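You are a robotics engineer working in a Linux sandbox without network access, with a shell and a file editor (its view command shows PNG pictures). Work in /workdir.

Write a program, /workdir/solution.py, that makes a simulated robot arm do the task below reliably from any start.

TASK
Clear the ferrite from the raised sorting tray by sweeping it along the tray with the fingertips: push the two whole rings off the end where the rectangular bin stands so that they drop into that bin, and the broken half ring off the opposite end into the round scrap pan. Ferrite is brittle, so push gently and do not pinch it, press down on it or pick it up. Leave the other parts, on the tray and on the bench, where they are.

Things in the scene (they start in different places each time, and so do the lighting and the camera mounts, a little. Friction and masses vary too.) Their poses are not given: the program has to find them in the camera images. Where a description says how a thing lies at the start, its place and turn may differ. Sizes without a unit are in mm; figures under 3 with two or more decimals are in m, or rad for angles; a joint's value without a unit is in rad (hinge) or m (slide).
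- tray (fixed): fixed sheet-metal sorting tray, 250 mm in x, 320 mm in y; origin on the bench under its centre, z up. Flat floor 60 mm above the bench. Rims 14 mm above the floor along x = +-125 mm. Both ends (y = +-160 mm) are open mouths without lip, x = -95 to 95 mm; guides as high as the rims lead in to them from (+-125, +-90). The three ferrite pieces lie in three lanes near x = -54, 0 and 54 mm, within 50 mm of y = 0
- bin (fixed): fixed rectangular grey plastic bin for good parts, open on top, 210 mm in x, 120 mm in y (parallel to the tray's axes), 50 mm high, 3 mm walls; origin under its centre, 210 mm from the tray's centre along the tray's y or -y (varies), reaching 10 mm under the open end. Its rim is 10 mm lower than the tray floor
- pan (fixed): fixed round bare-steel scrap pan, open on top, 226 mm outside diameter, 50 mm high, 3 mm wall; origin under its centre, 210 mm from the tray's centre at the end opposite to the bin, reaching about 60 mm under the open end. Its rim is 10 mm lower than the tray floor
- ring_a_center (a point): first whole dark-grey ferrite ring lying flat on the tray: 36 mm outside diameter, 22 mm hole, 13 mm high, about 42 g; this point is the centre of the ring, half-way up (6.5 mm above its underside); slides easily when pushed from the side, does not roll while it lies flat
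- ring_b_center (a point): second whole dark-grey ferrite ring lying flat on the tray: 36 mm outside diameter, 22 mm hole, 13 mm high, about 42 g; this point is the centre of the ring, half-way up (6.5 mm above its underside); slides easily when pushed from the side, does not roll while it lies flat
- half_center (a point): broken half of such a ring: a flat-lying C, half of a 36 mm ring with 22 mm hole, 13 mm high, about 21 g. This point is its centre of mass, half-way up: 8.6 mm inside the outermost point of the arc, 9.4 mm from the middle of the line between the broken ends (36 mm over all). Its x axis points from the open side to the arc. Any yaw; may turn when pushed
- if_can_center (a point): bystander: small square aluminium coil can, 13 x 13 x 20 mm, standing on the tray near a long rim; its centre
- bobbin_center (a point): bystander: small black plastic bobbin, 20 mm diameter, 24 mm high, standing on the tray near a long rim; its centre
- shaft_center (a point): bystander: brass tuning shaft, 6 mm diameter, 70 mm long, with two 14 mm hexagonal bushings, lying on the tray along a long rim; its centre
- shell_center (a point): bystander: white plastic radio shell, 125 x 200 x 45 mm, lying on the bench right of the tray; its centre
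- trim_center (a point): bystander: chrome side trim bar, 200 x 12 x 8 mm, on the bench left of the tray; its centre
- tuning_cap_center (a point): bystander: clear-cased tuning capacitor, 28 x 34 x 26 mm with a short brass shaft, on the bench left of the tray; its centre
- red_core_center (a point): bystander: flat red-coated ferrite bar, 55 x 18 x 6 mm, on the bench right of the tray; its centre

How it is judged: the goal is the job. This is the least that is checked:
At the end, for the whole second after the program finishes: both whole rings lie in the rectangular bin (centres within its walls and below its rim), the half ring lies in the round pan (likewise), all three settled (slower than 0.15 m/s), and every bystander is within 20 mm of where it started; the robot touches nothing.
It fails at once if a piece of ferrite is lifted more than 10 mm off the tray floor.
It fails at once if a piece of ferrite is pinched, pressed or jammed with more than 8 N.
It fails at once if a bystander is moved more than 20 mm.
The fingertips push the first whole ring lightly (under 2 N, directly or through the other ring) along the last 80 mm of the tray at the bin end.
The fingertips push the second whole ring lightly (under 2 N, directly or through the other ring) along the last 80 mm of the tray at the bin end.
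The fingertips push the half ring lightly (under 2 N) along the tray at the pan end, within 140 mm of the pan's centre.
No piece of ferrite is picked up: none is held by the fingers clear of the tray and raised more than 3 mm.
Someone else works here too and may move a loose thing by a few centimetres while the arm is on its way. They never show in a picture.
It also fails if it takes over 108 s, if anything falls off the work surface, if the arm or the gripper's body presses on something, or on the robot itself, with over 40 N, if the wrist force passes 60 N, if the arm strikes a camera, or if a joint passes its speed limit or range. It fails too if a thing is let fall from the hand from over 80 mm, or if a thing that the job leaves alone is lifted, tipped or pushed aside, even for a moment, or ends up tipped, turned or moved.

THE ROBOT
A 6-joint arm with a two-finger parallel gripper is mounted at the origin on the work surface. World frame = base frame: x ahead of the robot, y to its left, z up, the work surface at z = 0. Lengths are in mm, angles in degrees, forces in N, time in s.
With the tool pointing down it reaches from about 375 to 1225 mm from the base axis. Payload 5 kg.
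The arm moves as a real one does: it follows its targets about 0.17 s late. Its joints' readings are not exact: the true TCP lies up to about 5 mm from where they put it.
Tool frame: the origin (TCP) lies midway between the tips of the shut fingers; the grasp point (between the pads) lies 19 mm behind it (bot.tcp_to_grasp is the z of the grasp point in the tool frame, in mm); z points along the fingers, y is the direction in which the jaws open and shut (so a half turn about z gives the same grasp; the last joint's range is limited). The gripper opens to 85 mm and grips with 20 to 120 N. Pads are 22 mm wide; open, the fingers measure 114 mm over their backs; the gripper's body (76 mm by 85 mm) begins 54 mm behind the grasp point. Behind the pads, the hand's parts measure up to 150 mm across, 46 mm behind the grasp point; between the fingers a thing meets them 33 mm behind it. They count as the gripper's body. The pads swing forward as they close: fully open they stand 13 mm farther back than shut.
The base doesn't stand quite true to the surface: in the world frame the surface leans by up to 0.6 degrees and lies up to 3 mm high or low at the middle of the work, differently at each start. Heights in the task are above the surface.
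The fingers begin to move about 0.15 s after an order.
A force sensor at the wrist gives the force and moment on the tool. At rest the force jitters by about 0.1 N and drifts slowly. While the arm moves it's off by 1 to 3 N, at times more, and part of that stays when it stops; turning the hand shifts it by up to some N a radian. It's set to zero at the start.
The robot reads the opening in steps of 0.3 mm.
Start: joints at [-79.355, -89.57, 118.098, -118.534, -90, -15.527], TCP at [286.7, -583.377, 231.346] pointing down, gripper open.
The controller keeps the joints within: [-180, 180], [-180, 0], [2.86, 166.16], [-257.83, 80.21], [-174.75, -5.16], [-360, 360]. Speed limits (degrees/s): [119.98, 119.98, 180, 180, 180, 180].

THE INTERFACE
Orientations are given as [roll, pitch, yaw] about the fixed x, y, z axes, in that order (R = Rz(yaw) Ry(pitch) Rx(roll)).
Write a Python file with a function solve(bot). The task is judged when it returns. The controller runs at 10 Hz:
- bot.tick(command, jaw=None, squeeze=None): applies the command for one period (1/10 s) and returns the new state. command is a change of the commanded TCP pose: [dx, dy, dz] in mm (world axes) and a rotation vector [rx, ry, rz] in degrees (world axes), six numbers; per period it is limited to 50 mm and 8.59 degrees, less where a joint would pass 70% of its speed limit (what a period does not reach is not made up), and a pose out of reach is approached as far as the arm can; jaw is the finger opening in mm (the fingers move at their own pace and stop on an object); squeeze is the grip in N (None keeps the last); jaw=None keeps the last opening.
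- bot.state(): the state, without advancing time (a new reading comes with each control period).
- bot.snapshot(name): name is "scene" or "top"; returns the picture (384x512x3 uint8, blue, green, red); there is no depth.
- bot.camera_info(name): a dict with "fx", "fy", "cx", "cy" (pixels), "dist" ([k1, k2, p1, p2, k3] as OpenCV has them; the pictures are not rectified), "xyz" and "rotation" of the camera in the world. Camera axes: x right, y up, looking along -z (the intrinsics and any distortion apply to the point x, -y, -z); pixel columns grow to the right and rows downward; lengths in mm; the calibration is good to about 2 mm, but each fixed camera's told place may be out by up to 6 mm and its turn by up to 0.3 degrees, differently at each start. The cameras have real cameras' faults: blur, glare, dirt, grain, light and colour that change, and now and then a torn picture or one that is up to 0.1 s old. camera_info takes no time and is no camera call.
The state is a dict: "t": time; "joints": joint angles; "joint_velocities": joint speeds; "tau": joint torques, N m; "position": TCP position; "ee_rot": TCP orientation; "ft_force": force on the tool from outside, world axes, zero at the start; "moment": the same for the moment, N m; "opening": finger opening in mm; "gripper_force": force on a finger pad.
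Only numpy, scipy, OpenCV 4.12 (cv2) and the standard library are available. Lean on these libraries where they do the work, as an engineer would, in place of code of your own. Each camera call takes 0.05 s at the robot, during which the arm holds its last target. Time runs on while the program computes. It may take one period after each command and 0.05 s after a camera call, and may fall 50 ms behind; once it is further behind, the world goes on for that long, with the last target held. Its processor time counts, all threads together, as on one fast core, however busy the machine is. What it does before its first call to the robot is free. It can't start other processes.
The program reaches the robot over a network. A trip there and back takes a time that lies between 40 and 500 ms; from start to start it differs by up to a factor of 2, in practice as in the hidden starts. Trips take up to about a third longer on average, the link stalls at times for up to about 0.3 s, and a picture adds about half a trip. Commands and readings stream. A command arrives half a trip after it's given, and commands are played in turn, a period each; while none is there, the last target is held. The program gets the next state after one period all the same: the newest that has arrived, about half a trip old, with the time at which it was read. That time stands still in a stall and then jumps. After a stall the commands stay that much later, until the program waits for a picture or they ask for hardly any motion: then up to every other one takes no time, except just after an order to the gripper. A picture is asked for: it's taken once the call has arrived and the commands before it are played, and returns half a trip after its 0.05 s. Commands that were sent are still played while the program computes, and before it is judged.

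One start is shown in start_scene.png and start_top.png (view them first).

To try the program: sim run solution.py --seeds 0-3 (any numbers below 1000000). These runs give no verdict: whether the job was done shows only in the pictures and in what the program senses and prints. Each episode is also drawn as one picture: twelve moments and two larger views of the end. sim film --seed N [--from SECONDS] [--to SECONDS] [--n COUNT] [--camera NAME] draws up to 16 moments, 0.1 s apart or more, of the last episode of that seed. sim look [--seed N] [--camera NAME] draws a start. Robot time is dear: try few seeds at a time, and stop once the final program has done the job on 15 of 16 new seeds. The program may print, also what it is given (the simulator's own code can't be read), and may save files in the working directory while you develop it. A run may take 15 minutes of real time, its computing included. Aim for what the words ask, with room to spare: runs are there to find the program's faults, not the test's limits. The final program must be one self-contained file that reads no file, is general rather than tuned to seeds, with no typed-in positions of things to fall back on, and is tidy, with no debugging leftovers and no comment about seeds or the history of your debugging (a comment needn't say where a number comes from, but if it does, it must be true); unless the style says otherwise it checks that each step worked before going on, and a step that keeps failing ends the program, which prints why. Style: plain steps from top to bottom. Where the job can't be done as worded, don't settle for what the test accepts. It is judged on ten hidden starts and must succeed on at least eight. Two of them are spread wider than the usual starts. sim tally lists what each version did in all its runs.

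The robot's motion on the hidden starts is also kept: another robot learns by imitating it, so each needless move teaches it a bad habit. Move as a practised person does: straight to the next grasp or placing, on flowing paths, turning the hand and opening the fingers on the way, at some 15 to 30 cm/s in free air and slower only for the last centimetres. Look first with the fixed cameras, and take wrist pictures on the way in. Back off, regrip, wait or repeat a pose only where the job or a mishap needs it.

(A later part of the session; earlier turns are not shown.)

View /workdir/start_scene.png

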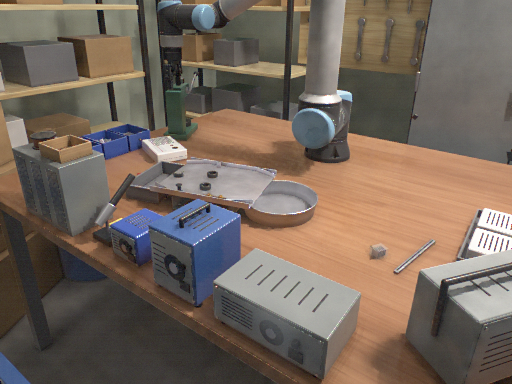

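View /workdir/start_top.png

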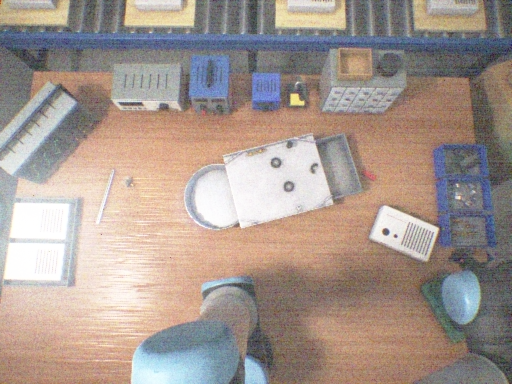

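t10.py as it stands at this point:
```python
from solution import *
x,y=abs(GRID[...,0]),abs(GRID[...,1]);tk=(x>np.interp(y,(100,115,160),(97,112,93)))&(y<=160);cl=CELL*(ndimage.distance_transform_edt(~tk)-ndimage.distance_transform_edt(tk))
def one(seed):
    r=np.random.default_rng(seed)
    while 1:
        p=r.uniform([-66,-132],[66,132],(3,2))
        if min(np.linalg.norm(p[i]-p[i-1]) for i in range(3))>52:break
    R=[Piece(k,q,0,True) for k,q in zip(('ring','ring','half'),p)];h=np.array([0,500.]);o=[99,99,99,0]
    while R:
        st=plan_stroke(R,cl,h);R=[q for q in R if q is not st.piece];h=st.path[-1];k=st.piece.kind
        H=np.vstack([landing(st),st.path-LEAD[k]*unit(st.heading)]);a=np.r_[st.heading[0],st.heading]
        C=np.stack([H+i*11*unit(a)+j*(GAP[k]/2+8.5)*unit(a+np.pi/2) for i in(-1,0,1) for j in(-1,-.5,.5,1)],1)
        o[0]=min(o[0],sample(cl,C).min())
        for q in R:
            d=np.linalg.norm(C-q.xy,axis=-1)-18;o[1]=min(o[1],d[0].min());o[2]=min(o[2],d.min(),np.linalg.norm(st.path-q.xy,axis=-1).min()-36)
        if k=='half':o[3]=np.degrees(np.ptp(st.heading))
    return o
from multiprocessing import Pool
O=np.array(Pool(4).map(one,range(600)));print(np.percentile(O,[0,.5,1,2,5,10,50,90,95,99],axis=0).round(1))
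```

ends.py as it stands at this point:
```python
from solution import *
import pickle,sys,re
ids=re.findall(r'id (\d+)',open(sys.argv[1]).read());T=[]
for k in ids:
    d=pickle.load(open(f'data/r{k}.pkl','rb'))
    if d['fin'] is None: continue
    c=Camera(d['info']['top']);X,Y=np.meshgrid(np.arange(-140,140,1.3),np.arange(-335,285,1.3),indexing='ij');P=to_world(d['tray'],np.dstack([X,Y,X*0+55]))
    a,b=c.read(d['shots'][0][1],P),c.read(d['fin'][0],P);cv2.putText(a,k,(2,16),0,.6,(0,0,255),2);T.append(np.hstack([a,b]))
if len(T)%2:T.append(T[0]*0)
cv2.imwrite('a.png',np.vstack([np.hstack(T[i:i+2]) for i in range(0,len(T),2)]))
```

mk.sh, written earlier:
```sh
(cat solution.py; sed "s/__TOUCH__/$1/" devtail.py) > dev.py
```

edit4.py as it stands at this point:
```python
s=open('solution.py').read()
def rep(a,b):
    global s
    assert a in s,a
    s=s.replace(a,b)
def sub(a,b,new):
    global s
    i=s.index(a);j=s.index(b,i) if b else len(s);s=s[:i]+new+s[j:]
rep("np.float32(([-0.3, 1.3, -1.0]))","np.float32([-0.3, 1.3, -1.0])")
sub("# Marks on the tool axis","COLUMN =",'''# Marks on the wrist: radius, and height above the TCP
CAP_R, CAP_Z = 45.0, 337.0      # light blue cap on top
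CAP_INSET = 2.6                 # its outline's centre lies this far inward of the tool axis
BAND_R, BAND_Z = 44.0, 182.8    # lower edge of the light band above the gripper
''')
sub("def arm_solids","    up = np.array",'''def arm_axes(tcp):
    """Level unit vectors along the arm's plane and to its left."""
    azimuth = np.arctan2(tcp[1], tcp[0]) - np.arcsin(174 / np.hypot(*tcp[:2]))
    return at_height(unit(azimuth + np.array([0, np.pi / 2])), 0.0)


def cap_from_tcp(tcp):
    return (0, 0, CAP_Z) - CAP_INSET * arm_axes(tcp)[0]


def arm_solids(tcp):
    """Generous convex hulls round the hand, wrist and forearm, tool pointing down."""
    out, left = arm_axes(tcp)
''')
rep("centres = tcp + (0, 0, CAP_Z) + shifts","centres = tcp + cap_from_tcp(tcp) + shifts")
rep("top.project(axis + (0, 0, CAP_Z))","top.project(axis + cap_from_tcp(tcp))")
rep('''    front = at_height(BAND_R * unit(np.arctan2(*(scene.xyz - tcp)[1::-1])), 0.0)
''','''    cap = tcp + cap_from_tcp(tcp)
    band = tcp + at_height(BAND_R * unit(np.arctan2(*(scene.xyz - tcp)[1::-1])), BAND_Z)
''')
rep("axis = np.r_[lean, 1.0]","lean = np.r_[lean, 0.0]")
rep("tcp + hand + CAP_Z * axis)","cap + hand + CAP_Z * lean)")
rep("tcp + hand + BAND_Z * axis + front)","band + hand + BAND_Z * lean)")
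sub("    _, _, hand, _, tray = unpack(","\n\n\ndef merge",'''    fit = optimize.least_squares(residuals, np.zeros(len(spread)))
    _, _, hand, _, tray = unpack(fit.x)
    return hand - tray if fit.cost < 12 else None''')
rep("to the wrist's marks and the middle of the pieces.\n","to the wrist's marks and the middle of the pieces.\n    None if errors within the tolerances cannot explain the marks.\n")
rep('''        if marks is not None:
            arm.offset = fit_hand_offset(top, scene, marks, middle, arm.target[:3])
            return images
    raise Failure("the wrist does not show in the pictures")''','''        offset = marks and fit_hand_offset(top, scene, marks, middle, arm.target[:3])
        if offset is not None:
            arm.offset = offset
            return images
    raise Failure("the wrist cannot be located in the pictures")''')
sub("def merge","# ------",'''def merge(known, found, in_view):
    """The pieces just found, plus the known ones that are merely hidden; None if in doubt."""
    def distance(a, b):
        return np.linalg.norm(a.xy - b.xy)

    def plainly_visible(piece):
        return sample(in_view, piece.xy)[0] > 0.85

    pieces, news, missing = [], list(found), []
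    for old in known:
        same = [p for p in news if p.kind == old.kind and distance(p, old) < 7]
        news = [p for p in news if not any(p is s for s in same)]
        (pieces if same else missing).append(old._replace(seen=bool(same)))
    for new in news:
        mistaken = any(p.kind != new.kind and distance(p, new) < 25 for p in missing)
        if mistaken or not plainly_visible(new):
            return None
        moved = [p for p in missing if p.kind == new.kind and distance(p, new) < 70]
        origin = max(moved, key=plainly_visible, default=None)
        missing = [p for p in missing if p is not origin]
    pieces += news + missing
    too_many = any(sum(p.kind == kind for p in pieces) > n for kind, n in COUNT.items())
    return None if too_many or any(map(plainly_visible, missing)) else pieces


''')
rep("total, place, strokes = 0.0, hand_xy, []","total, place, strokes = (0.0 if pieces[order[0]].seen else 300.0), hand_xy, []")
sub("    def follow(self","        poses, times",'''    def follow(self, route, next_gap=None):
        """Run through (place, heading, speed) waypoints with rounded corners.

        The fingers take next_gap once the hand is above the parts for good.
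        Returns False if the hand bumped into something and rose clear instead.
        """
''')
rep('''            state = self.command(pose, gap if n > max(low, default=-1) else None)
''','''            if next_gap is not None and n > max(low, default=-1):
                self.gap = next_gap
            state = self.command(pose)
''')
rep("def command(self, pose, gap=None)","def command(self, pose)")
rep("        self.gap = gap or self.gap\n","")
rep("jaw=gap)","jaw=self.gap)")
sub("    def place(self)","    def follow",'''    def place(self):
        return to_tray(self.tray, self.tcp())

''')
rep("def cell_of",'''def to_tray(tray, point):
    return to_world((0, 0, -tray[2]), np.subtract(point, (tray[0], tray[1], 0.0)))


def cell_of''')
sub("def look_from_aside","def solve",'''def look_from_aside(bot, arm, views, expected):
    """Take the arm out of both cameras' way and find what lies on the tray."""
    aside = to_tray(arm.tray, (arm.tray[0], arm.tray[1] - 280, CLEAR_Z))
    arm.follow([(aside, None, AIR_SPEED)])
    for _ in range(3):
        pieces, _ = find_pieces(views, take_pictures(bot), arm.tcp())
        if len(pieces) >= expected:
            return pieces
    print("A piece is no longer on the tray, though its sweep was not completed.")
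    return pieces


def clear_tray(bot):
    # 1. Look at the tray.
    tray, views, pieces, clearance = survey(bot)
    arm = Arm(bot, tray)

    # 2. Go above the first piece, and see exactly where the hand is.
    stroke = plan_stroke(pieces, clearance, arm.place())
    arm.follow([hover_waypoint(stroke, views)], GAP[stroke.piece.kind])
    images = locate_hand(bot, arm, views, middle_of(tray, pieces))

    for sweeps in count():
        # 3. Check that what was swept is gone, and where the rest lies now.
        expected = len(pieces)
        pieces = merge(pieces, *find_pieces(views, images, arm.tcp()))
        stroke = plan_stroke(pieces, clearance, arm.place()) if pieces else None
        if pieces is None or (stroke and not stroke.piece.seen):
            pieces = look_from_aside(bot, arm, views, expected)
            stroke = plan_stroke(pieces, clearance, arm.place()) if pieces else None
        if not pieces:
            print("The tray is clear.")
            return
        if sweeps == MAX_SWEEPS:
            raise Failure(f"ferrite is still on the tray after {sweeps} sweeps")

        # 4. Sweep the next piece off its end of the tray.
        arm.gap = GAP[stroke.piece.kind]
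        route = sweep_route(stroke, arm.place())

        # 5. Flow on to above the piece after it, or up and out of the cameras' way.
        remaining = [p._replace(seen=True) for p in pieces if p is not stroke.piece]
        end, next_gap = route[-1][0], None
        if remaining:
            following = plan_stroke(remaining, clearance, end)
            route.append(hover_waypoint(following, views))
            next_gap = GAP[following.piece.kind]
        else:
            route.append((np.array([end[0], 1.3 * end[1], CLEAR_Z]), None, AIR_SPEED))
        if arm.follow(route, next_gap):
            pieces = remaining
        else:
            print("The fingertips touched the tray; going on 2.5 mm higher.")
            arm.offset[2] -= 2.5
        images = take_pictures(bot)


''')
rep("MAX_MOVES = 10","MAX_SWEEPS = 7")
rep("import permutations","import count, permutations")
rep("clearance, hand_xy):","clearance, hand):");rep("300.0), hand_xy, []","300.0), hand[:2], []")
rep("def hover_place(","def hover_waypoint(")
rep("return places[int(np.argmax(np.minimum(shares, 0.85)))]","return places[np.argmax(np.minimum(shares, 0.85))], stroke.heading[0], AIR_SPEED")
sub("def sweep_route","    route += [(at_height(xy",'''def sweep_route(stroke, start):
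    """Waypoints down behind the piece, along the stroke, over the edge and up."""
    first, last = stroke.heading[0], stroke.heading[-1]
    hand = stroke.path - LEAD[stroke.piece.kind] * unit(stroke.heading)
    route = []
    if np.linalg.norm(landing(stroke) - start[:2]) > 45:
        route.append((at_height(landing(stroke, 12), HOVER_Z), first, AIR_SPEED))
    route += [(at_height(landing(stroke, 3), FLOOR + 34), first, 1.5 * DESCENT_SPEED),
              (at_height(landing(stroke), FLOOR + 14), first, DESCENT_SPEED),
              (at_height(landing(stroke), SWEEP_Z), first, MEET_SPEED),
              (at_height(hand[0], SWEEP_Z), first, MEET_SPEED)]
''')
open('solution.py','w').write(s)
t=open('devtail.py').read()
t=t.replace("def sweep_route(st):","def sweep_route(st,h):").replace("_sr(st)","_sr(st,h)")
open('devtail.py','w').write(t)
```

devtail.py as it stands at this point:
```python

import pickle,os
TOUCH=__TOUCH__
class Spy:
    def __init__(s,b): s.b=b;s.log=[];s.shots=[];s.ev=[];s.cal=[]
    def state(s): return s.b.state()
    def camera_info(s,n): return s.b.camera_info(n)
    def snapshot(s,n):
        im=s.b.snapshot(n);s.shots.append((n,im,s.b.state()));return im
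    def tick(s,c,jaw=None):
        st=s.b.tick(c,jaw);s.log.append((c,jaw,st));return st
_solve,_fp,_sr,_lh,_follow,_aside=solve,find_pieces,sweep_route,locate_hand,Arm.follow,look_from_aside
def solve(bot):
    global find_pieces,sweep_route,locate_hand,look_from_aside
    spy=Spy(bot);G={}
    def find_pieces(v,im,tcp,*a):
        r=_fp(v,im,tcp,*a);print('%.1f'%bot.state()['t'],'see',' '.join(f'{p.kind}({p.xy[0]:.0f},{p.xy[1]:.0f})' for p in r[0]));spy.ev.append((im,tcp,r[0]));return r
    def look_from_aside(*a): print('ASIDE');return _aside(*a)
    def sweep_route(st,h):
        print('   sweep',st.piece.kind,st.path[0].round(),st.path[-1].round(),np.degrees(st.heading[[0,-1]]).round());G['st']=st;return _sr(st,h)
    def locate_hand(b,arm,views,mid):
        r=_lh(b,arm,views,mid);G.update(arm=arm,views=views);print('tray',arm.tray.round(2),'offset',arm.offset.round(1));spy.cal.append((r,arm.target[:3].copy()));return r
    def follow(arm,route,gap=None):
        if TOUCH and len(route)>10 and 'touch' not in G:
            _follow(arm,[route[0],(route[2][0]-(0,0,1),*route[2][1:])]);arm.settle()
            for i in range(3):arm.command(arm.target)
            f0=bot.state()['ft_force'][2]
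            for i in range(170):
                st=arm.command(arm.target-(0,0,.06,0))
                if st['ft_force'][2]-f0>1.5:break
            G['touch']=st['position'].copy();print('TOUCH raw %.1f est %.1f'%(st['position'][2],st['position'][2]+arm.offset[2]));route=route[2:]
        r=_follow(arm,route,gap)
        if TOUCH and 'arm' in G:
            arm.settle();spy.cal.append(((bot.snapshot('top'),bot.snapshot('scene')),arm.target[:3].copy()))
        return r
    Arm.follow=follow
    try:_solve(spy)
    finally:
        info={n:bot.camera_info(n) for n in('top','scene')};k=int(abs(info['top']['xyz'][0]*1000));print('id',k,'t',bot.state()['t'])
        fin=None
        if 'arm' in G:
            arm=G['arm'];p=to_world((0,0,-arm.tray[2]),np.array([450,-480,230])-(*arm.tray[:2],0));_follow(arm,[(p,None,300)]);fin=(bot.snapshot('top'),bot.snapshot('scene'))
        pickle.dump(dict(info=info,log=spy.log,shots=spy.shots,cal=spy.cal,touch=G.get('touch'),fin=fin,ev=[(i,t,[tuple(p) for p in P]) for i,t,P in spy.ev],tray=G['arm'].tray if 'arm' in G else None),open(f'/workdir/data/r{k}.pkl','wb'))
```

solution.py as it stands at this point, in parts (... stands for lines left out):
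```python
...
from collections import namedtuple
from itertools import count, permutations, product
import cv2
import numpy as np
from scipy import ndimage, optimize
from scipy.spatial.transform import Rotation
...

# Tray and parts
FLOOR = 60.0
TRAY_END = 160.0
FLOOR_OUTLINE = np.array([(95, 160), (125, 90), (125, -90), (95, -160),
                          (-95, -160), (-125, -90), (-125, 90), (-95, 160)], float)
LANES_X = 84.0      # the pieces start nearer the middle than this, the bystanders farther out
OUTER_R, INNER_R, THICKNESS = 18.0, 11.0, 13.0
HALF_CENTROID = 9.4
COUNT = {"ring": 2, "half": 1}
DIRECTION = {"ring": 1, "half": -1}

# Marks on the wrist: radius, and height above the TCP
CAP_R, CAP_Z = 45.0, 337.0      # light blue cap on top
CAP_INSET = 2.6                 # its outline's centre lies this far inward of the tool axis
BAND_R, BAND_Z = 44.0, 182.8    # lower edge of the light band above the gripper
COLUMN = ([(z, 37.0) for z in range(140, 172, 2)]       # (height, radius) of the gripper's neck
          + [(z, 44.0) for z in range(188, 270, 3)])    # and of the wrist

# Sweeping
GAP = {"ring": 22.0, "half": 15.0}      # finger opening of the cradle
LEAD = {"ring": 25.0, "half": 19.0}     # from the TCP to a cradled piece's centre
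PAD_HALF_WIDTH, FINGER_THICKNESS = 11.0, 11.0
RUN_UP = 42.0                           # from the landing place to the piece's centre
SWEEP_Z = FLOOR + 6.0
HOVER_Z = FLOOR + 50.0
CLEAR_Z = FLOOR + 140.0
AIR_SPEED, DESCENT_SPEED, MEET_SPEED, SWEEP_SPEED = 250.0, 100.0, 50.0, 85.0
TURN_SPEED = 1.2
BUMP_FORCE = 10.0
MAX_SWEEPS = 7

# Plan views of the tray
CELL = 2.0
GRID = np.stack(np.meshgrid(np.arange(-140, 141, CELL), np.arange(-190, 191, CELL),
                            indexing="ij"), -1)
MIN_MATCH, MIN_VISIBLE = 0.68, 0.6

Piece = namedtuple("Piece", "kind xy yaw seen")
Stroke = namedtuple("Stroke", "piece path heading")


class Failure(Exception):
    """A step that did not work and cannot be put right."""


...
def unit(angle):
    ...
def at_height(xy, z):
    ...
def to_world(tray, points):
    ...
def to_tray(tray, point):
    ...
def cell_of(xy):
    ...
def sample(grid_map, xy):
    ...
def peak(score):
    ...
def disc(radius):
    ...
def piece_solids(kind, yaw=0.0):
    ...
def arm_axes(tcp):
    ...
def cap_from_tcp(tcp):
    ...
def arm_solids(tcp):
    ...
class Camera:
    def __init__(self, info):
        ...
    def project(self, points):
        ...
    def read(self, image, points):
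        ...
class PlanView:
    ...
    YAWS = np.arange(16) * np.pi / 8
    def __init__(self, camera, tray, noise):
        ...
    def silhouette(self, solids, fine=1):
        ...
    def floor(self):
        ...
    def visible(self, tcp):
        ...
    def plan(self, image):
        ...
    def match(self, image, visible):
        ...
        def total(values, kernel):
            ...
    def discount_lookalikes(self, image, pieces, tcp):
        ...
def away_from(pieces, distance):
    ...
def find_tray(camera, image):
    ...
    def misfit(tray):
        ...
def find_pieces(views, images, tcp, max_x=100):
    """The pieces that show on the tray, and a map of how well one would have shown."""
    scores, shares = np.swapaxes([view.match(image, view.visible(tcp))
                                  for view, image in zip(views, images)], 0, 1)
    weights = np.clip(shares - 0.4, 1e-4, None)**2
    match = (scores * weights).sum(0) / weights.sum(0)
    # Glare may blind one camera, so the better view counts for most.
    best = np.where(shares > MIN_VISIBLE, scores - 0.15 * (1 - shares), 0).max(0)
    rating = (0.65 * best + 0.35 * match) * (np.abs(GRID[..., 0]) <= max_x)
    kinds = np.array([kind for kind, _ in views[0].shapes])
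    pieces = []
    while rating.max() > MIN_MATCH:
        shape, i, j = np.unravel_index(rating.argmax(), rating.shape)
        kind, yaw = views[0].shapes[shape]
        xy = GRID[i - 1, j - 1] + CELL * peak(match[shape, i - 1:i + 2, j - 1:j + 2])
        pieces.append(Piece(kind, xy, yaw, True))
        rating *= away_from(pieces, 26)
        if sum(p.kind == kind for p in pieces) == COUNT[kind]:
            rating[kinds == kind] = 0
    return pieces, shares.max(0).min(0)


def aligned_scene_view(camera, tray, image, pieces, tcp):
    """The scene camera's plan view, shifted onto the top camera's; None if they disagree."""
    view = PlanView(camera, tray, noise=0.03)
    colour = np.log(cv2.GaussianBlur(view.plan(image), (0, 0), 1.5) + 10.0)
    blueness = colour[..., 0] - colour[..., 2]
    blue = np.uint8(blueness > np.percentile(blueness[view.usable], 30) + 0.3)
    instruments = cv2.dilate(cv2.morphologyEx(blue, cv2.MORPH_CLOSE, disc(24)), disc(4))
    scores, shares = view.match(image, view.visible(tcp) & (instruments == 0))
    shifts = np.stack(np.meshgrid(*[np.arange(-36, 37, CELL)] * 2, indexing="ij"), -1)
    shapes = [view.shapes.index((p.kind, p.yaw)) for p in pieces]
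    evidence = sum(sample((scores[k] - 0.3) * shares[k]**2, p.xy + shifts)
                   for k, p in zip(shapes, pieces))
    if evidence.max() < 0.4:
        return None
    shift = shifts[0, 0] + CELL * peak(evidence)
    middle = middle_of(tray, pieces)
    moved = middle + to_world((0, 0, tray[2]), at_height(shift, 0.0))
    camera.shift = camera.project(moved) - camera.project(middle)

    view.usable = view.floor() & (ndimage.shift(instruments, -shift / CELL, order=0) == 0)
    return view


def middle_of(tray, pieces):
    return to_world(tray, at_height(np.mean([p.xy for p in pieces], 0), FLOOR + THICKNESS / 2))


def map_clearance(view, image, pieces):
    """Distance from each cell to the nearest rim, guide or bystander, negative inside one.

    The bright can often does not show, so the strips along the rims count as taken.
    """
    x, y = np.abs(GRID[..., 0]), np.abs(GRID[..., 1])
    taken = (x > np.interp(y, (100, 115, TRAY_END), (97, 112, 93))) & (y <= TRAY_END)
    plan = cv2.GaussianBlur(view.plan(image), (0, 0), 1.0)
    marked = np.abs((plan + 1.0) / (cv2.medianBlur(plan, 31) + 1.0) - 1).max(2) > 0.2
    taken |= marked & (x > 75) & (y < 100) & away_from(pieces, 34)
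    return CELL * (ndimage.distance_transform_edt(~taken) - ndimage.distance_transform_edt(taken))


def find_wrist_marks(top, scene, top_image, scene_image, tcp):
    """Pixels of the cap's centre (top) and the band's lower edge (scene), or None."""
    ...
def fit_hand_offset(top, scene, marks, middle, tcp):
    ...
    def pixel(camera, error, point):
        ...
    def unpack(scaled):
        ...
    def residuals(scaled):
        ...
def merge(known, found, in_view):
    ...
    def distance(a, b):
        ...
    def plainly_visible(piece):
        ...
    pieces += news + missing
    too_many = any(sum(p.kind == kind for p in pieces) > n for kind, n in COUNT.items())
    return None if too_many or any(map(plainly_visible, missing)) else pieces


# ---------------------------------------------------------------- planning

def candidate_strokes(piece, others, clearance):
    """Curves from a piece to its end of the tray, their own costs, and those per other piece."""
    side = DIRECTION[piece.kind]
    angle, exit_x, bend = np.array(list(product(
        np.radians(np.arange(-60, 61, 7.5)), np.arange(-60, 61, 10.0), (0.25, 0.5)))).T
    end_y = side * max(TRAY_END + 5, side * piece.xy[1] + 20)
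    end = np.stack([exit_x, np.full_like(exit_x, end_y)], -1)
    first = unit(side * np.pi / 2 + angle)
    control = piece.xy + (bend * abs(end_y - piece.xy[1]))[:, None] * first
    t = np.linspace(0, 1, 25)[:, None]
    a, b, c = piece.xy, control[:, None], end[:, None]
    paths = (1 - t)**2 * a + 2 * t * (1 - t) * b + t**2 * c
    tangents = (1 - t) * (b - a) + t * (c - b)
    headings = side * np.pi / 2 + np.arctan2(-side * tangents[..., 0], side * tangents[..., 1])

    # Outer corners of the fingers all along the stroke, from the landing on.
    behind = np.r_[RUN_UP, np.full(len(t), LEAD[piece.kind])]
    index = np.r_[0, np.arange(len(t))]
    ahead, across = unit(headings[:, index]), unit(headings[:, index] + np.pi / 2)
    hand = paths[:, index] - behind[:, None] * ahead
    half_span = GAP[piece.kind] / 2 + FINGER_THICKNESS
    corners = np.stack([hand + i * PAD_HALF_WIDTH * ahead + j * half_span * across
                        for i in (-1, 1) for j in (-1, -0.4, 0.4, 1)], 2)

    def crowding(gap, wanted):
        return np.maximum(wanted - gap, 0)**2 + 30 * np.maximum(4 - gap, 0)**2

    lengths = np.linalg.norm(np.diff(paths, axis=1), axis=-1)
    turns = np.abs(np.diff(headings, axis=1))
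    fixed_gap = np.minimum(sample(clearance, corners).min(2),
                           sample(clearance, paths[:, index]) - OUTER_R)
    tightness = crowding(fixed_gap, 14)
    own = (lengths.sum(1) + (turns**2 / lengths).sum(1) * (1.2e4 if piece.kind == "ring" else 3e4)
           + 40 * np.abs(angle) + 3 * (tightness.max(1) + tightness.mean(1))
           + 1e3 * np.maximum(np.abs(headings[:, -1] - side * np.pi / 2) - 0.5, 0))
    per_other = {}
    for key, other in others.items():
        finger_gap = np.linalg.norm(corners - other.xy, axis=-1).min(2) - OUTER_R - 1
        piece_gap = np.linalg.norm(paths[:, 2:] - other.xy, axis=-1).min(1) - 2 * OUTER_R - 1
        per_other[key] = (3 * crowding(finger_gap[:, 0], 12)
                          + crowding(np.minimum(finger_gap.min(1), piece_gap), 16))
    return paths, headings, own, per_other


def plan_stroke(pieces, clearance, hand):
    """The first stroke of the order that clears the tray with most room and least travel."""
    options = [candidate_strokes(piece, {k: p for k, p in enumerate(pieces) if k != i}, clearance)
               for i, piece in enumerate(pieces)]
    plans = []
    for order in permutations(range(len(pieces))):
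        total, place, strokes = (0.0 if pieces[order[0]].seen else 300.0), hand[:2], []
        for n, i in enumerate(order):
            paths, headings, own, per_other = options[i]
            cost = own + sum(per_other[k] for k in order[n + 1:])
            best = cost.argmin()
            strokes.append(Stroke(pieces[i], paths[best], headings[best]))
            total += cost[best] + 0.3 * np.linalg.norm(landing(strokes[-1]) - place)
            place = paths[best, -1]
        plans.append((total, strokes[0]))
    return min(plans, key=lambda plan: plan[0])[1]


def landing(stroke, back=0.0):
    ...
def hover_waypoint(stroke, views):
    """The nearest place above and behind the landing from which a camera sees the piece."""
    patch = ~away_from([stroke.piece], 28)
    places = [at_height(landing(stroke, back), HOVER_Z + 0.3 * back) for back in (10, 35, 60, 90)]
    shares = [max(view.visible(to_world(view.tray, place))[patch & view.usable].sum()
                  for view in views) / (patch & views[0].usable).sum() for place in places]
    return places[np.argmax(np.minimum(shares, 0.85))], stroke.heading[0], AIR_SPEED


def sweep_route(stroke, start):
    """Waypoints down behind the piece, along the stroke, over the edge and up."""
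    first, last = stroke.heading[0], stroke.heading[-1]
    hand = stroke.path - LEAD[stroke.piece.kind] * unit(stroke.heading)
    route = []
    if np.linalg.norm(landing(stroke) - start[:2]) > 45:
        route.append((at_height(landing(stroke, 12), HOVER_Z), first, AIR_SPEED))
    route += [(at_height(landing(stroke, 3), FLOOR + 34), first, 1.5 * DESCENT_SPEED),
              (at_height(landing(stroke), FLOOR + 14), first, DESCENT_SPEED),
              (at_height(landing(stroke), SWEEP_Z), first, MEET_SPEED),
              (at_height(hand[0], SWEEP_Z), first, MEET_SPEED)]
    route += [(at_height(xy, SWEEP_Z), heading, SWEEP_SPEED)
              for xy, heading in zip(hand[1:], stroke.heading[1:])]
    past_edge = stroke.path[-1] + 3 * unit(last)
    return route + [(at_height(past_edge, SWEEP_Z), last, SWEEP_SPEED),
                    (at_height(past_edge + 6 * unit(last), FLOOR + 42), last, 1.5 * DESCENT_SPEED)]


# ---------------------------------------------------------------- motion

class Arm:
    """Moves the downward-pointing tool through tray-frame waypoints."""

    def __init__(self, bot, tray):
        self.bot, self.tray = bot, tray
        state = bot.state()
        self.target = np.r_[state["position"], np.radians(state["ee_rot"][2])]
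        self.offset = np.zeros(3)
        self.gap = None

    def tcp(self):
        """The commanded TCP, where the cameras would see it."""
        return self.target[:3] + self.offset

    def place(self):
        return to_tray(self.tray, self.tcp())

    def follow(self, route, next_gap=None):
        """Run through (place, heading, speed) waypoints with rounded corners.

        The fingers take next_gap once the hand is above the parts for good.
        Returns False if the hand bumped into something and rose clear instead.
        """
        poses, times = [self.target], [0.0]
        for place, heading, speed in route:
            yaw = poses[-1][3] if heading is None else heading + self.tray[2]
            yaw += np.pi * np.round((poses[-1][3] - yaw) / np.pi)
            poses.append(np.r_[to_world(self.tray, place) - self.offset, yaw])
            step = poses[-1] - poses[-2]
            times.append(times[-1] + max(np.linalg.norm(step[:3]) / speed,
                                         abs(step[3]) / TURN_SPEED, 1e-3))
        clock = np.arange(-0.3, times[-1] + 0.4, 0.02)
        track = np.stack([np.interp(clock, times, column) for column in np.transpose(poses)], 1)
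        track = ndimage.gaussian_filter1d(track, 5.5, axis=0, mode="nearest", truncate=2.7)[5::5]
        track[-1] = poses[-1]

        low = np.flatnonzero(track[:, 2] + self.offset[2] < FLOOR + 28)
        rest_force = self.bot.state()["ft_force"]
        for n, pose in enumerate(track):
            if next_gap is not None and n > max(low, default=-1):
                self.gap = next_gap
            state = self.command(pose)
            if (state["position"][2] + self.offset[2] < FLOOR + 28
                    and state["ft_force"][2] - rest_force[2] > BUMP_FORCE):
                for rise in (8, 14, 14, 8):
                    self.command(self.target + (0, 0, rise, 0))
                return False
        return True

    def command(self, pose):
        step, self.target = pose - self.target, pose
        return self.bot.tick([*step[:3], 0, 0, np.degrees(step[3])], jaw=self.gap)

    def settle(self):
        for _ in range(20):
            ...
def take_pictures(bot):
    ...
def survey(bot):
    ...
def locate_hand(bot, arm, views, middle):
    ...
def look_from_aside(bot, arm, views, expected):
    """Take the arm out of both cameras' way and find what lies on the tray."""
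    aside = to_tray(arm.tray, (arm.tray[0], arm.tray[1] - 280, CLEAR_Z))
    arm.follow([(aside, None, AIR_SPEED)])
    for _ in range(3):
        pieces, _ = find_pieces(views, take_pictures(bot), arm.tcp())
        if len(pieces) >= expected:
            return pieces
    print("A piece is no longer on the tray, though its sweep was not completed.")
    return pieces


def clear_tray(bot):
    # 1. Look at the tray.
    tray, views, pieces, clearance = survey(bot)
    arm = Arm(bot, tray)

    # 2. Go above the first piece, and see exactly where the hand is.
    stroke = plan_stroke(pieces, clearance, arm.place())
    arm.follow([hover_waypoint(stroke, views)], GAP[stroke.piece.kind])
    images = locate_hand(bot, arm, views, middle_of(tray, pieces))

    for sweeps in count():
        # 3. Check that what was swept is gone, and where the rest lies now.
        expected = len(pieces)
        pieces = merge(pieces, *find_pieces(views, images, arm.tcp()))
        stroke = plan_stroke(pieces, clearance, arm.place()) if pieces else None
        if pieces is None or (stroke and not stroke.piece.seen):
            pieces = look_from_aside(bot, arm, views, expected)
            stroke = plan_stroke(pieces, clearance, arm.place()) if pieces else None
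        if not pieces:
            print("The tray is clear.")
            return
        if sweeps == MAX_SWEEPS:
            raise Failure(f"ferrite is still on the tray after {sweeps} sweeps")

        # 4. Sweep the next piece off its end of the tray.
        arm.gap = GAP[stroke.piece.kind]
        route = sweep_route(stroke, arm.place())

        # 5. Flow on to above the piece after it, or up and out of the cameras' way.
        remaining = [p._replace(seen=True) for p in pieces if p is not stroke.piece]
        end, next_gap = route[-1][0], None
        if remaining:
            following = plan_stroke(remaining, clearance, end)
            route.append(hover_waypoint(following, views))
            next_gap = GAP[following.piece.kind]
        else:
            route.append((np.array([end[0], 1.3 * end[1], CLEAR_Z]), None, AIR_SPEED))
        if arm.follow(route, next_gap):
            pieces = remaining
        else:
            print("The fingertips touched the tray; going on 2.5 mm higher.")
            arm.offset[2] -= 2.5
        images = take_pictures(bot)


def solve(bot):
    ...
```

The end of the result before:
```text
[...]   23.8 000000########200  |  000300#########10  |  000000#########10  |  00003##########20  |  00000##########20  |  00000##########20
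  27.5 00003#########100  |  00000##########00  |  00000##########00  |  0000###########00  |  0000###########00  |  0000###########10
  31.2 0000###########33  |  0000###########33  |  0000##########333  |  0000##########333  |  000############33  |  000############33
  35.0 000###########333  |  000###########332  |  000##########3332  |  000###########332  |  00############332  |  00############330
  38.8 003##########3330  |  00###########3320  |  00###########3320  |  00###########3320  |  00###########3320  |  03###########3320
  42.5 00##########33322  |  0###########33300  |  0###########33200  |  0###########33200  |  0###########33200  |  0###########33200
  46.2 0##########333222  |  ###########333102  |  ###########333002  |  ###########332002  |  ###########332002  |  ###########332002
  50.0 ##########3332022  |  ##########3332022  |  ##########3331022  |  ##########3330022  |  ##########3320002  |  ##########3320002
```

```bash
cd /workdir; cat > edit7.py <<'E'
s=open('solution.py').read()
def rep(a,b):
    global s
    assert a in s,a
    s=s.replace(a,b)
def sub(a,b,new):
    global s
    i=s.index(a);j=s.index(b,i) if b else len(s);s=s[:i]+new+s[j:]
rep('"half": 15.0}','"half": 16.2}')
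rep('''Stroke = namedtuple("Stroke", "piece path heading")''','''Stroke = namedtuple("Stroke", "piece path heading blocked")
Waypoint = namedtuple("Waypoint", "place heading speed gap")''')
rep("OUTER_R, INNER_R, THICKNESS =","STRIP_X, STRIP_Y = 97.0, 105.0      # the strips along the rims in which the bystanders stand\nOUTER_R, INNER_R, THICKNESS =")
sub("def map_clearance","    return CELL * (nd",'''def map_clearance(view, image, pieces):
    """Distance from each cell to the nearest rim, guide or bystander, negative inside one."""
    x, y = np.abs(GRID[..., 0]), np.abs(GRID[..., 1])
    walls = (x > np.interp(y, (90, TRAY_END), (123, 93))) & (y <= TRAY_END)
    plan = cv2.GaussianBlur(view.plan(image), (0, 0), 1.0)
    contrast = np.abs((plan + 1.0) / (cv2.medianBlur(plan, 31) + 1.0) - 1).max(2)
    contrast *= (x > 75) & (x < 113) & (y < STRIP_Y) & away_from(pieces, 34)
    faint = cv2.dilate(np.uint8((contrast > 0.06) & (x > STRIP_X)), disc(8)) > 0
    taken = walls | (contrast > 0.2) | (faint & (x > STRIP_X))
''')
rep('''        pieces.append(Piece(kind, xy, yaw, True))
''','''        if kind == "half":
            yaws = np.roll(match[1:, i, j], 2 - shape)[:3]
            yaw += (peak(yaws)[0] - 1) * views[0].YAWS[1]
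        pieces.append(Piece(kind, xy, yaw, True))
''')
rep("shapes = [view.shapes.index((p.kind, p.yaw)) for p in pieces]","shapes = [0 if p.kind == \"ring\" else 1 + round(p.yaw / view.YAWS[1]) % len(view.YAWS)\n              for p in pieces]")
sub("def candidate_strokes","    t = np.linspace",'''def half_ring_aim(piece, heading):
    """Per heading: where to aim beside the half ring's centre, and the risk of losing it.

    Met end-on, it tends to roll out of the cradle towards the side of its arc.
    """
    arc_ahead = np.degrees(np.arcsin(np.cos(piece.yaw - heading)))
    towards_arc = np.interp(arc_ahead, (-90, -40, 4, 6, 45, 90), (0, 3.5, 5.5, -2, -2.5, 0))
    shift = (towards_arc * np.sign(np.sin(piece.yaw - heading)))[:, None] * unit(heading + np.pi / 2)
    return shift, np.interp(arc_ahead, (-25, -5, 15, 35), (0, 1, 1, 0))


def candidate_strokes(piece, others, clearance):
    """Curves from a piece to its end of the tray, their own costs, and those per other piece."""
    side = DIRECTION[piece.kind]
    angle, exit_x, bend = np.array(list(product(
        np.radians(np.arange(-60, 61, 7.5)), np.arange(-60, 61, 10.0), (0.25, 0.5)))).T
    first = side * np.pi / 2 + angle
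    shift, risk = half_ring_aim(piece, first) if piece.kind == "half" else (0 * unit(first), 0)
    start = piece.xy + shift
    end_y = side * max(TRAY_END + 5, side * piece.xy[1] + 20)
    end = np.stack([exit_x, np.full_like(exit_x, end_y)], -1)
    control = start + (bend * abs(end_y - piece.xy[1]))[:, None] * unit(first)
''')
rep("a, b, c = piece.xy, control","a, b, c = start[:, None], control")
sub("    tightness = ","    per_other = {}",'''    # The bright can may not show, so the bystanders' strips are best avoided altogether.
    strip_gap = np.maximum(STRIP_X - np.abs(corners[..., 0]),
                           np.abs(corners[..., 1]) - STRIP_Y).min(2)
    tightness = 3 * crowding(fixed_gap, 12) + 50 * np.maximum(9 - strip_gap, 0)
    own = (lengths.sum(1) + (turns**2 / lengths).sum(1) * (1.2e4 if piece.kind == "ring" else 3e4)
           + 40 * np.abs(angle) + 120 * risk + tightness.max(1) + tightness.mean(1)
           + 0.03 * (np.maximum(np.abs(paths[..., 0]) - 35, 0)**2).mean(1)
           + 1e3 * np.maximum(np.abs(headings[:, -1] - side * np.pi / 2) - 0.5, 0))
    blocked = (np.maximum(fixed_gap, strip_gap) < -4).any(1)
''')
rep("return paths, headings, own, per_other","return [Stroke(piece, *c) for c in zip(paths, headings, blocked)], own, per_other")
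rep("paths, headings, own, per_other = options[i]","candidates, own, per_other = options[i]")
rep("strokes.append(Stroke(pieces[i], paths[best], headings[best]))","strokes.append(candidates[best])")
rep("place = paths[best, -1]","place = strokes[-1].path[-1]")
rep("return places[np.argmax(np.minimum(shares, 0.85))], stroke.heading[0], AIR_SPEED","place = places[np.argmax(np.minimum(shares, 0.85))]\n    return Waypoint(place, stroke.heading[0], AIR_SPEED, GAP[stroke.piece.kind])")
sub("def sweep_route","# ------",'''def sweep_route(stroke, start):
    """Waypoints down behind the piece, along the stroke, over the edge and up."""
    first, last, gap = stroke.heading[0], stroke.heading[-1], GAP[stroke.piece.kind]
    hand = stroke.path - LEAD[stroke.piece.kind] * unit(stroke.heading)
    route = []
    if np.linalg.norm(landing(stroke) - start[:2]) > 45:
        route.append(Waypoint(at_height(landing(stroke, 12), HOVER_Z), first, AIR_SPEED, gap))
    route += [Waypoint(at_height(landing(stroke, 3), FLOOR + 34), first, RISE_SPEED, gap),
              Waypoint(at_height(landing(stroke), FLOOR + 14), first, DESCENT_SPEED, gap),
              Waypoint(at_height(landing(stroke), SWEEP_Z), first, MEET_SPEED, gap),
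              Waypoint(at_height(hand[0], SWEEP_Z), first, MEET_SPEED, gap)]
    route += [Waypoint(at_height(xy, SWEEP_Z), heading, SWEEP_SPEED, gap)
              for xy, heading in zip(hand[1:], stroke.heading[1:])]
    # At the edge the cradle is at its wider gap, so that a wedged half ring drops free.
    beyond = stroke.path[-1] + np.array([[3.0], [9.0]]) * unit(last)
    return route + [Waypoint(at_height(beyond[0], SWEEP_Z), last, SWEEP_SPEED, GAP["ring"]),
                    Waypoint(at_height(beyond[1], FLOOR + 42), last, RISE_SPEED, GAP["ring"])]


''')
rep("AIR_SPEED, DESCENT_SPEED, MEET_SPEED, SWEEP_SPEED = 250.0, 100.0, 50.0, 85.0","AIR_SPEED, RISE_SPEED, DESCENT_SPEED = 250.0, 150.0, 100.0\nMEET_SPEED, SWEEP_SPEED = 50.0, 85.0")
sub("    def follow(self","        poses, times",'''    def follow(self, route):
        """Run through the waypoints with rounded corners; False if the hand bumped and rose."""
''')
rep("for place, heading, speed in route:","for place, heading, speed, _ in route:")
sub("        low = np.flatnonzero","            if (state[",'''        legs = np.clip(np.searchsorted(times, clock[5::5]) - 1, 0, len(route) - 1)

        rest_force = self.bot.state()["ft_force"]
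        for pose, leg in zip(track, legs):
            state = self.command(pose, route[leg].gap)
''')
rep("        track[-1] = poses[-1]\n\n","        track[-1] = poses[-1]\n")
rep("        self.gap = None\n","");rep("def command(self, pose)","def command(self, pose, gap=None)");rep("jaw=self.gap","jaw=gap")
rep("[(aside, None, AIR_SPEED)]","[Waypoint(aside, None, AIR_SPEED, None)]")
rep("arm.follow([hover_waypoint(stroke, views)], GAP[stroke.piece.kind])","arm.follow([hover_waypoint(stroke, views)])")
rep("        arm.gap = GAP[stroke.piece.kind]\n",'''        if stroke.blocked:
            raise Failure("the next piece cannot be reached without hitting a bystander or a rim")
''')
sub("        end, next_gap =","            pieces = remaining",'''        end = route[-1].place
        if remaining:
            route.append(hover_waypoint(plan_stroke(remaining, clearance, end), views))
        else:
            route.append(Waypoint((end[0], 1.3 * end[1], CLEAR_Z), None, AIR_SPEED, None))
        if arm.follow(route):
''')
rep("The fingertips touched the tray; going on 2.5 mm higher.","The fingertips bumped down on something; going on 2.5 mm higher.")
open('solution.py','w').write(s)
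t=open('devtail.py').read()
i=t.index("    def follow(arm");j=t.index("    try:_solve")
t=t[:i]+'''    global survey
    _sv=survey
    def survey(b):
        tray,v,P,cl=_sv(b)
        if TOUCH:
            r=np.random.default_rng(int(tray[0]*100));i=int(r.integers(3));first=plan_stroke(P,cl,to_tray(tray,b.state()['position'])).piece
            if r.random()<.6:i=[p is first for p in P].index(True)
            while 1:
                xy=P[i].xy+r.uniform(22,42)*unit(r.uniform(0,7))
                if abs(xy[0])<68 and abs(xy[1])<135 and all(np.linalg.norm(xy-p.xy)>45 for k,p in enumerate(P) if k!=i):break
            print('FAKE',P[i].kind,P[i].xy.round(),xy.round());mid=middle_of(tray,P);P=list(P);P[i]=P[i]._replace(xy=xy)
        return tray,v,P,cl
'''+t[j:]
t=t.replace("[(p,None,300)]","[Waypoint(p,None,300,None)]").replace("np.degrees(st.heading[[0,-1]]).round())","np.degrees(st.heading[[0,-1]]).round(),'rel %.0f'%np.degrees(np.arcsin(np.cos(st.piece.yaw-st.heading[0]))))")
open('devtail.py','w').write(t)
E
python3 edit7.py; python3 t8.py | grep -c FAIL; python3 t10.py; sh mk.sh False; sim run dev.py --seeds 107 > out3.txt; sh mk.sh True; sim run dev.py --seeds 10-14 >> out3.txt; cat out3.txt; cp a.png c.png; python3 ends.py out3.txt
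```

View /workdir/a.png

View /workdir/c.png

```text
0
[[-0.4  3.4 -9.9  0.1]
 [ 3.9  9.8 -1.1  0.2]
 [ 5.1 11.1  1.9  0.4]
 [ 7.2 12.   4.5  0.7]
 [10.5 13.9  8.   1.5]
 [12.2 15.8 10.9  2.3]
 [16.6 37.2 18.3  9.4]
 [24.1 72.  42.4 27. ]
 [30.3 88.6 56.5 36. ]
 [37.3 99.  69.1 52.7]]
seed 107: ran (27.13 s, 1.08 s of it while the program computed)
  peaks (forces smoothed over 0.04 s; joint_speed as a share of its limit): {'wrist_N': 1.87, 'joint_speed': 0.43}
  printed:
    1.1 see ring(57,79) half(-68,79) ring(-53,1)
    tray [ 5.2438e+02 -6.5190e+01 -1.8000e-01] offset [ 0.1 -7.7  0.2]
    5.9 see half(-68,78) ring(57,80) ring(-56,-1)
       sweep ring [-53.   1.] [ 40. 165.] [75. 56.] rel 15
    12.0 see ring(59,81) half(-68,77)
       sweep ring [57. 79.] [ 50. 165.] [90. 96.] rel 0
    16.7 see half(-68,78)
       sweep half [-73.  79.] [ -50. -165.] [-90. -79.] rel -16
    23.3 see 
    The tray is clear.
    id 309424 t 23.325
seed 107 drawn, picture: /workdir/pics/film_54_107.png
1 run
seed 10: ran (30.07 s, 1.97 s of it while the program computed)
  peaks (forces smoothed over 0.04 s; joint_speed as a share of its limit): {'wrist_N': 1.3, 'joint_speed': 0.34}
  printed:
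    1.1 see half(9,-22) ring(-18,69) ring(17,124)
    FAKE ring [ 17. 124.] [36. 87.]
    tray [505.39 -78.11   2.93] offset [ 0.8 -4.   0.2]
    6.0 see ring(-18,72) half(15,133)
    ASIDE
    8.9 see half(8,-24) ring(-18,70) ring(17,125)
       sweep ring [ 17. 125.] [  0. 165.] [112. 113.] rel -22
    14.4 see ring(-19,70) half(9,-28)
       sweep ring [-18.  70.] [-20. 165.] [90. 92.] rel 0
    19.4 see half(9,-28)
       sweep half [  5. -24.] [  10. -165.] [-90. -87.] rel -43
    24.8 see 
    The tray is clear.
    id 347284 t 24.8083
seed 11: ran (34.33 s, 2.33 s of it while the program computed)
  peaks (forces smoothed over 0.04 s; joint_speed as a share of its limit): {'wrist_N': 1.28, 'joint_speed': 0.25}
  printed:
    1.0 see half(12,89) ring(72,25) ring(-10,-60)
    FAKE ring [72. 25.] [ 52. -10.]
    tray [568.83  75.61   2.94] offset [-4.8 -2.8  2.2]
    6.9 see half(10,90) ring(-14,-62)
       sweep ring [-10. -60.] [-60. 165.] [105. 100.] rel -15
    13.1 see half(10,90) ring(72,25)
    ASIDE
    15.5 see half(10,90)
    16.5 see half(10,90)
    17.5 see half(10,89) ring(72,24)
       sweep half [10. 89.] [  10. -165.] [-90. -90.] rel -83
    25.0 see ring(72,25)
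       sweep ring [72. 24.] [ 60. 165.] [ 90. 100.] rel 0
    30.3 see 
    The tray is clear.
    id 304358 t 30.2667
seed 12: ran (34.72 s, 1.7 s of it while the program computed)
  peaks (forces smoothed over 0.04 s; joint_speed as a share of its limit): {'wrist_N': 1.27, 'joint_speed': 0.27}
  printed:
    1.4 see half(-14,89) ring(23,-70) ring(-44,-120)
    FAKE ring [ 23. -70.] [  2. -45.]
    tray [ 6.3847e+02 -3.1610e+01 -3.0000e-02] offset [ 0.3 -1.  -1.7]
    7.0 see half(-14,88) ring(20,-71) ring(-44,-120)
       sweep ring [ 20. -71.] [ 60. 165.] [82. 80.] rel 8
    14.1 see ring(-44,-120) half(-13,91)
       sweep half [-16.  88.] [  20. -165.] [-82. -82.] rel 35
    21.1 see ring(-44,-120)
       sweep ring [ -44. -120.] [-30. 165.] [90. 86.] rel 0
    28.7 see 
    The tray is clear.
    id 313803 t 28.6833
seed 13: ran (32.92 s, 1.97 s of it while the program computed)
  peaks (forces smoothed over 0.04 s; joint_speed as a share of its limit): {'wrist_N': 1.26, 'joint_speed': 0.25}
  printed:
    1.0 see ring(32,86) ring(36,-133) half(-69,11)
    FAKE ring [32. 86.] [-3. 68.]
    tray [572.16 169.75   3.  ] offset [6.7 2.5 1. ]
    6.8 see ring(36,-130) half(24,86) ring(-67,7)
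    ASIDE
    9.7 see ring(32,86) ring(36,-132) half(-68,10)
       sweep ring [32. 86.] [ 30. 165.] [90. 92.] rel 0
    15.6 see ring(35,-132) half(-68,10)
       sweep half [-70.  10.] [ -60. -165.] [-90. -83.] rel -61
    21.3 see ring(36,-130)
       sweep ring [  36. -132.] [ 30. 165.] [90. 91.] rel 0
    28.5 see 
    The tray is clear.
    id 343530 t 28.525
seed 14: ran (33.49 s, 1.88 s of it while the program computed)
  peaks (forces smoothed over 0.04 s; joint_speed as a share of its limit): {'wrist_N': 1.3, 'joint_speed': 0.22}
  printed:
    1.1 see half(-44,-26) ring(50,-4) ring(-24,-81)
    FAKE ring [50. -4.] [25. 15.]
    tray [5.7973e+02 3.4900e+00 2.1000e-01] offset [0.2 2.4 1.6]
    6.5 see half(-18,-82) ring(48,-6) ring(-46,-22)
    ASIDE
    9.3 see half(-44,-26) ring(51,-5) ring(-24,-82)
       sweep ring [51. -5.] [ 40. 165.] [90. 95.] rel 0
    16.9 see half(-45,-26) ring(-24,-83)
       sweep ring [-24. -82.] [ 60. 165.] [45. 91.] rel 45
    24.1 see half(-45,-26)
       sweep half [-44. -26.] [ -40. -165.] [-90. -88.] rel 86
    29.5 see 
    The tray is clear.
    id 327713 t 29.4667
seed 10 drawn, picture: /workdir/pics/film_59_10.png
seed 11 drawn, picture: /workdir/pics/film_59_11.png
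seed 12 drawn, picture: /workdir/pics/film_59_12.png
seed 13 drawn, picture: /workdir/pics/film_59_13.png
seed 14 drawn, picture: /workdir/pics/film_59_14.png
5 run
Traceback (most recent call last):
  File "/workdir/t8.py", line 15, in <module>
    s,sh=v.match(ims[n][0],v.visible(tcp));sc.append([round(float(ndimage.maximum_filter(s[v.shapes.index((p.kind,p.yaw))],3)[tuple(np.rint(cell_of(p.xy)).astype(int))]),2) for p in P])
                                                                                           ~~~~~~~~~~~~~~^^^^^^^^^^^^^^^^
ValueError: ('half', np.float64(0.7701822515136431)) is not in list
```

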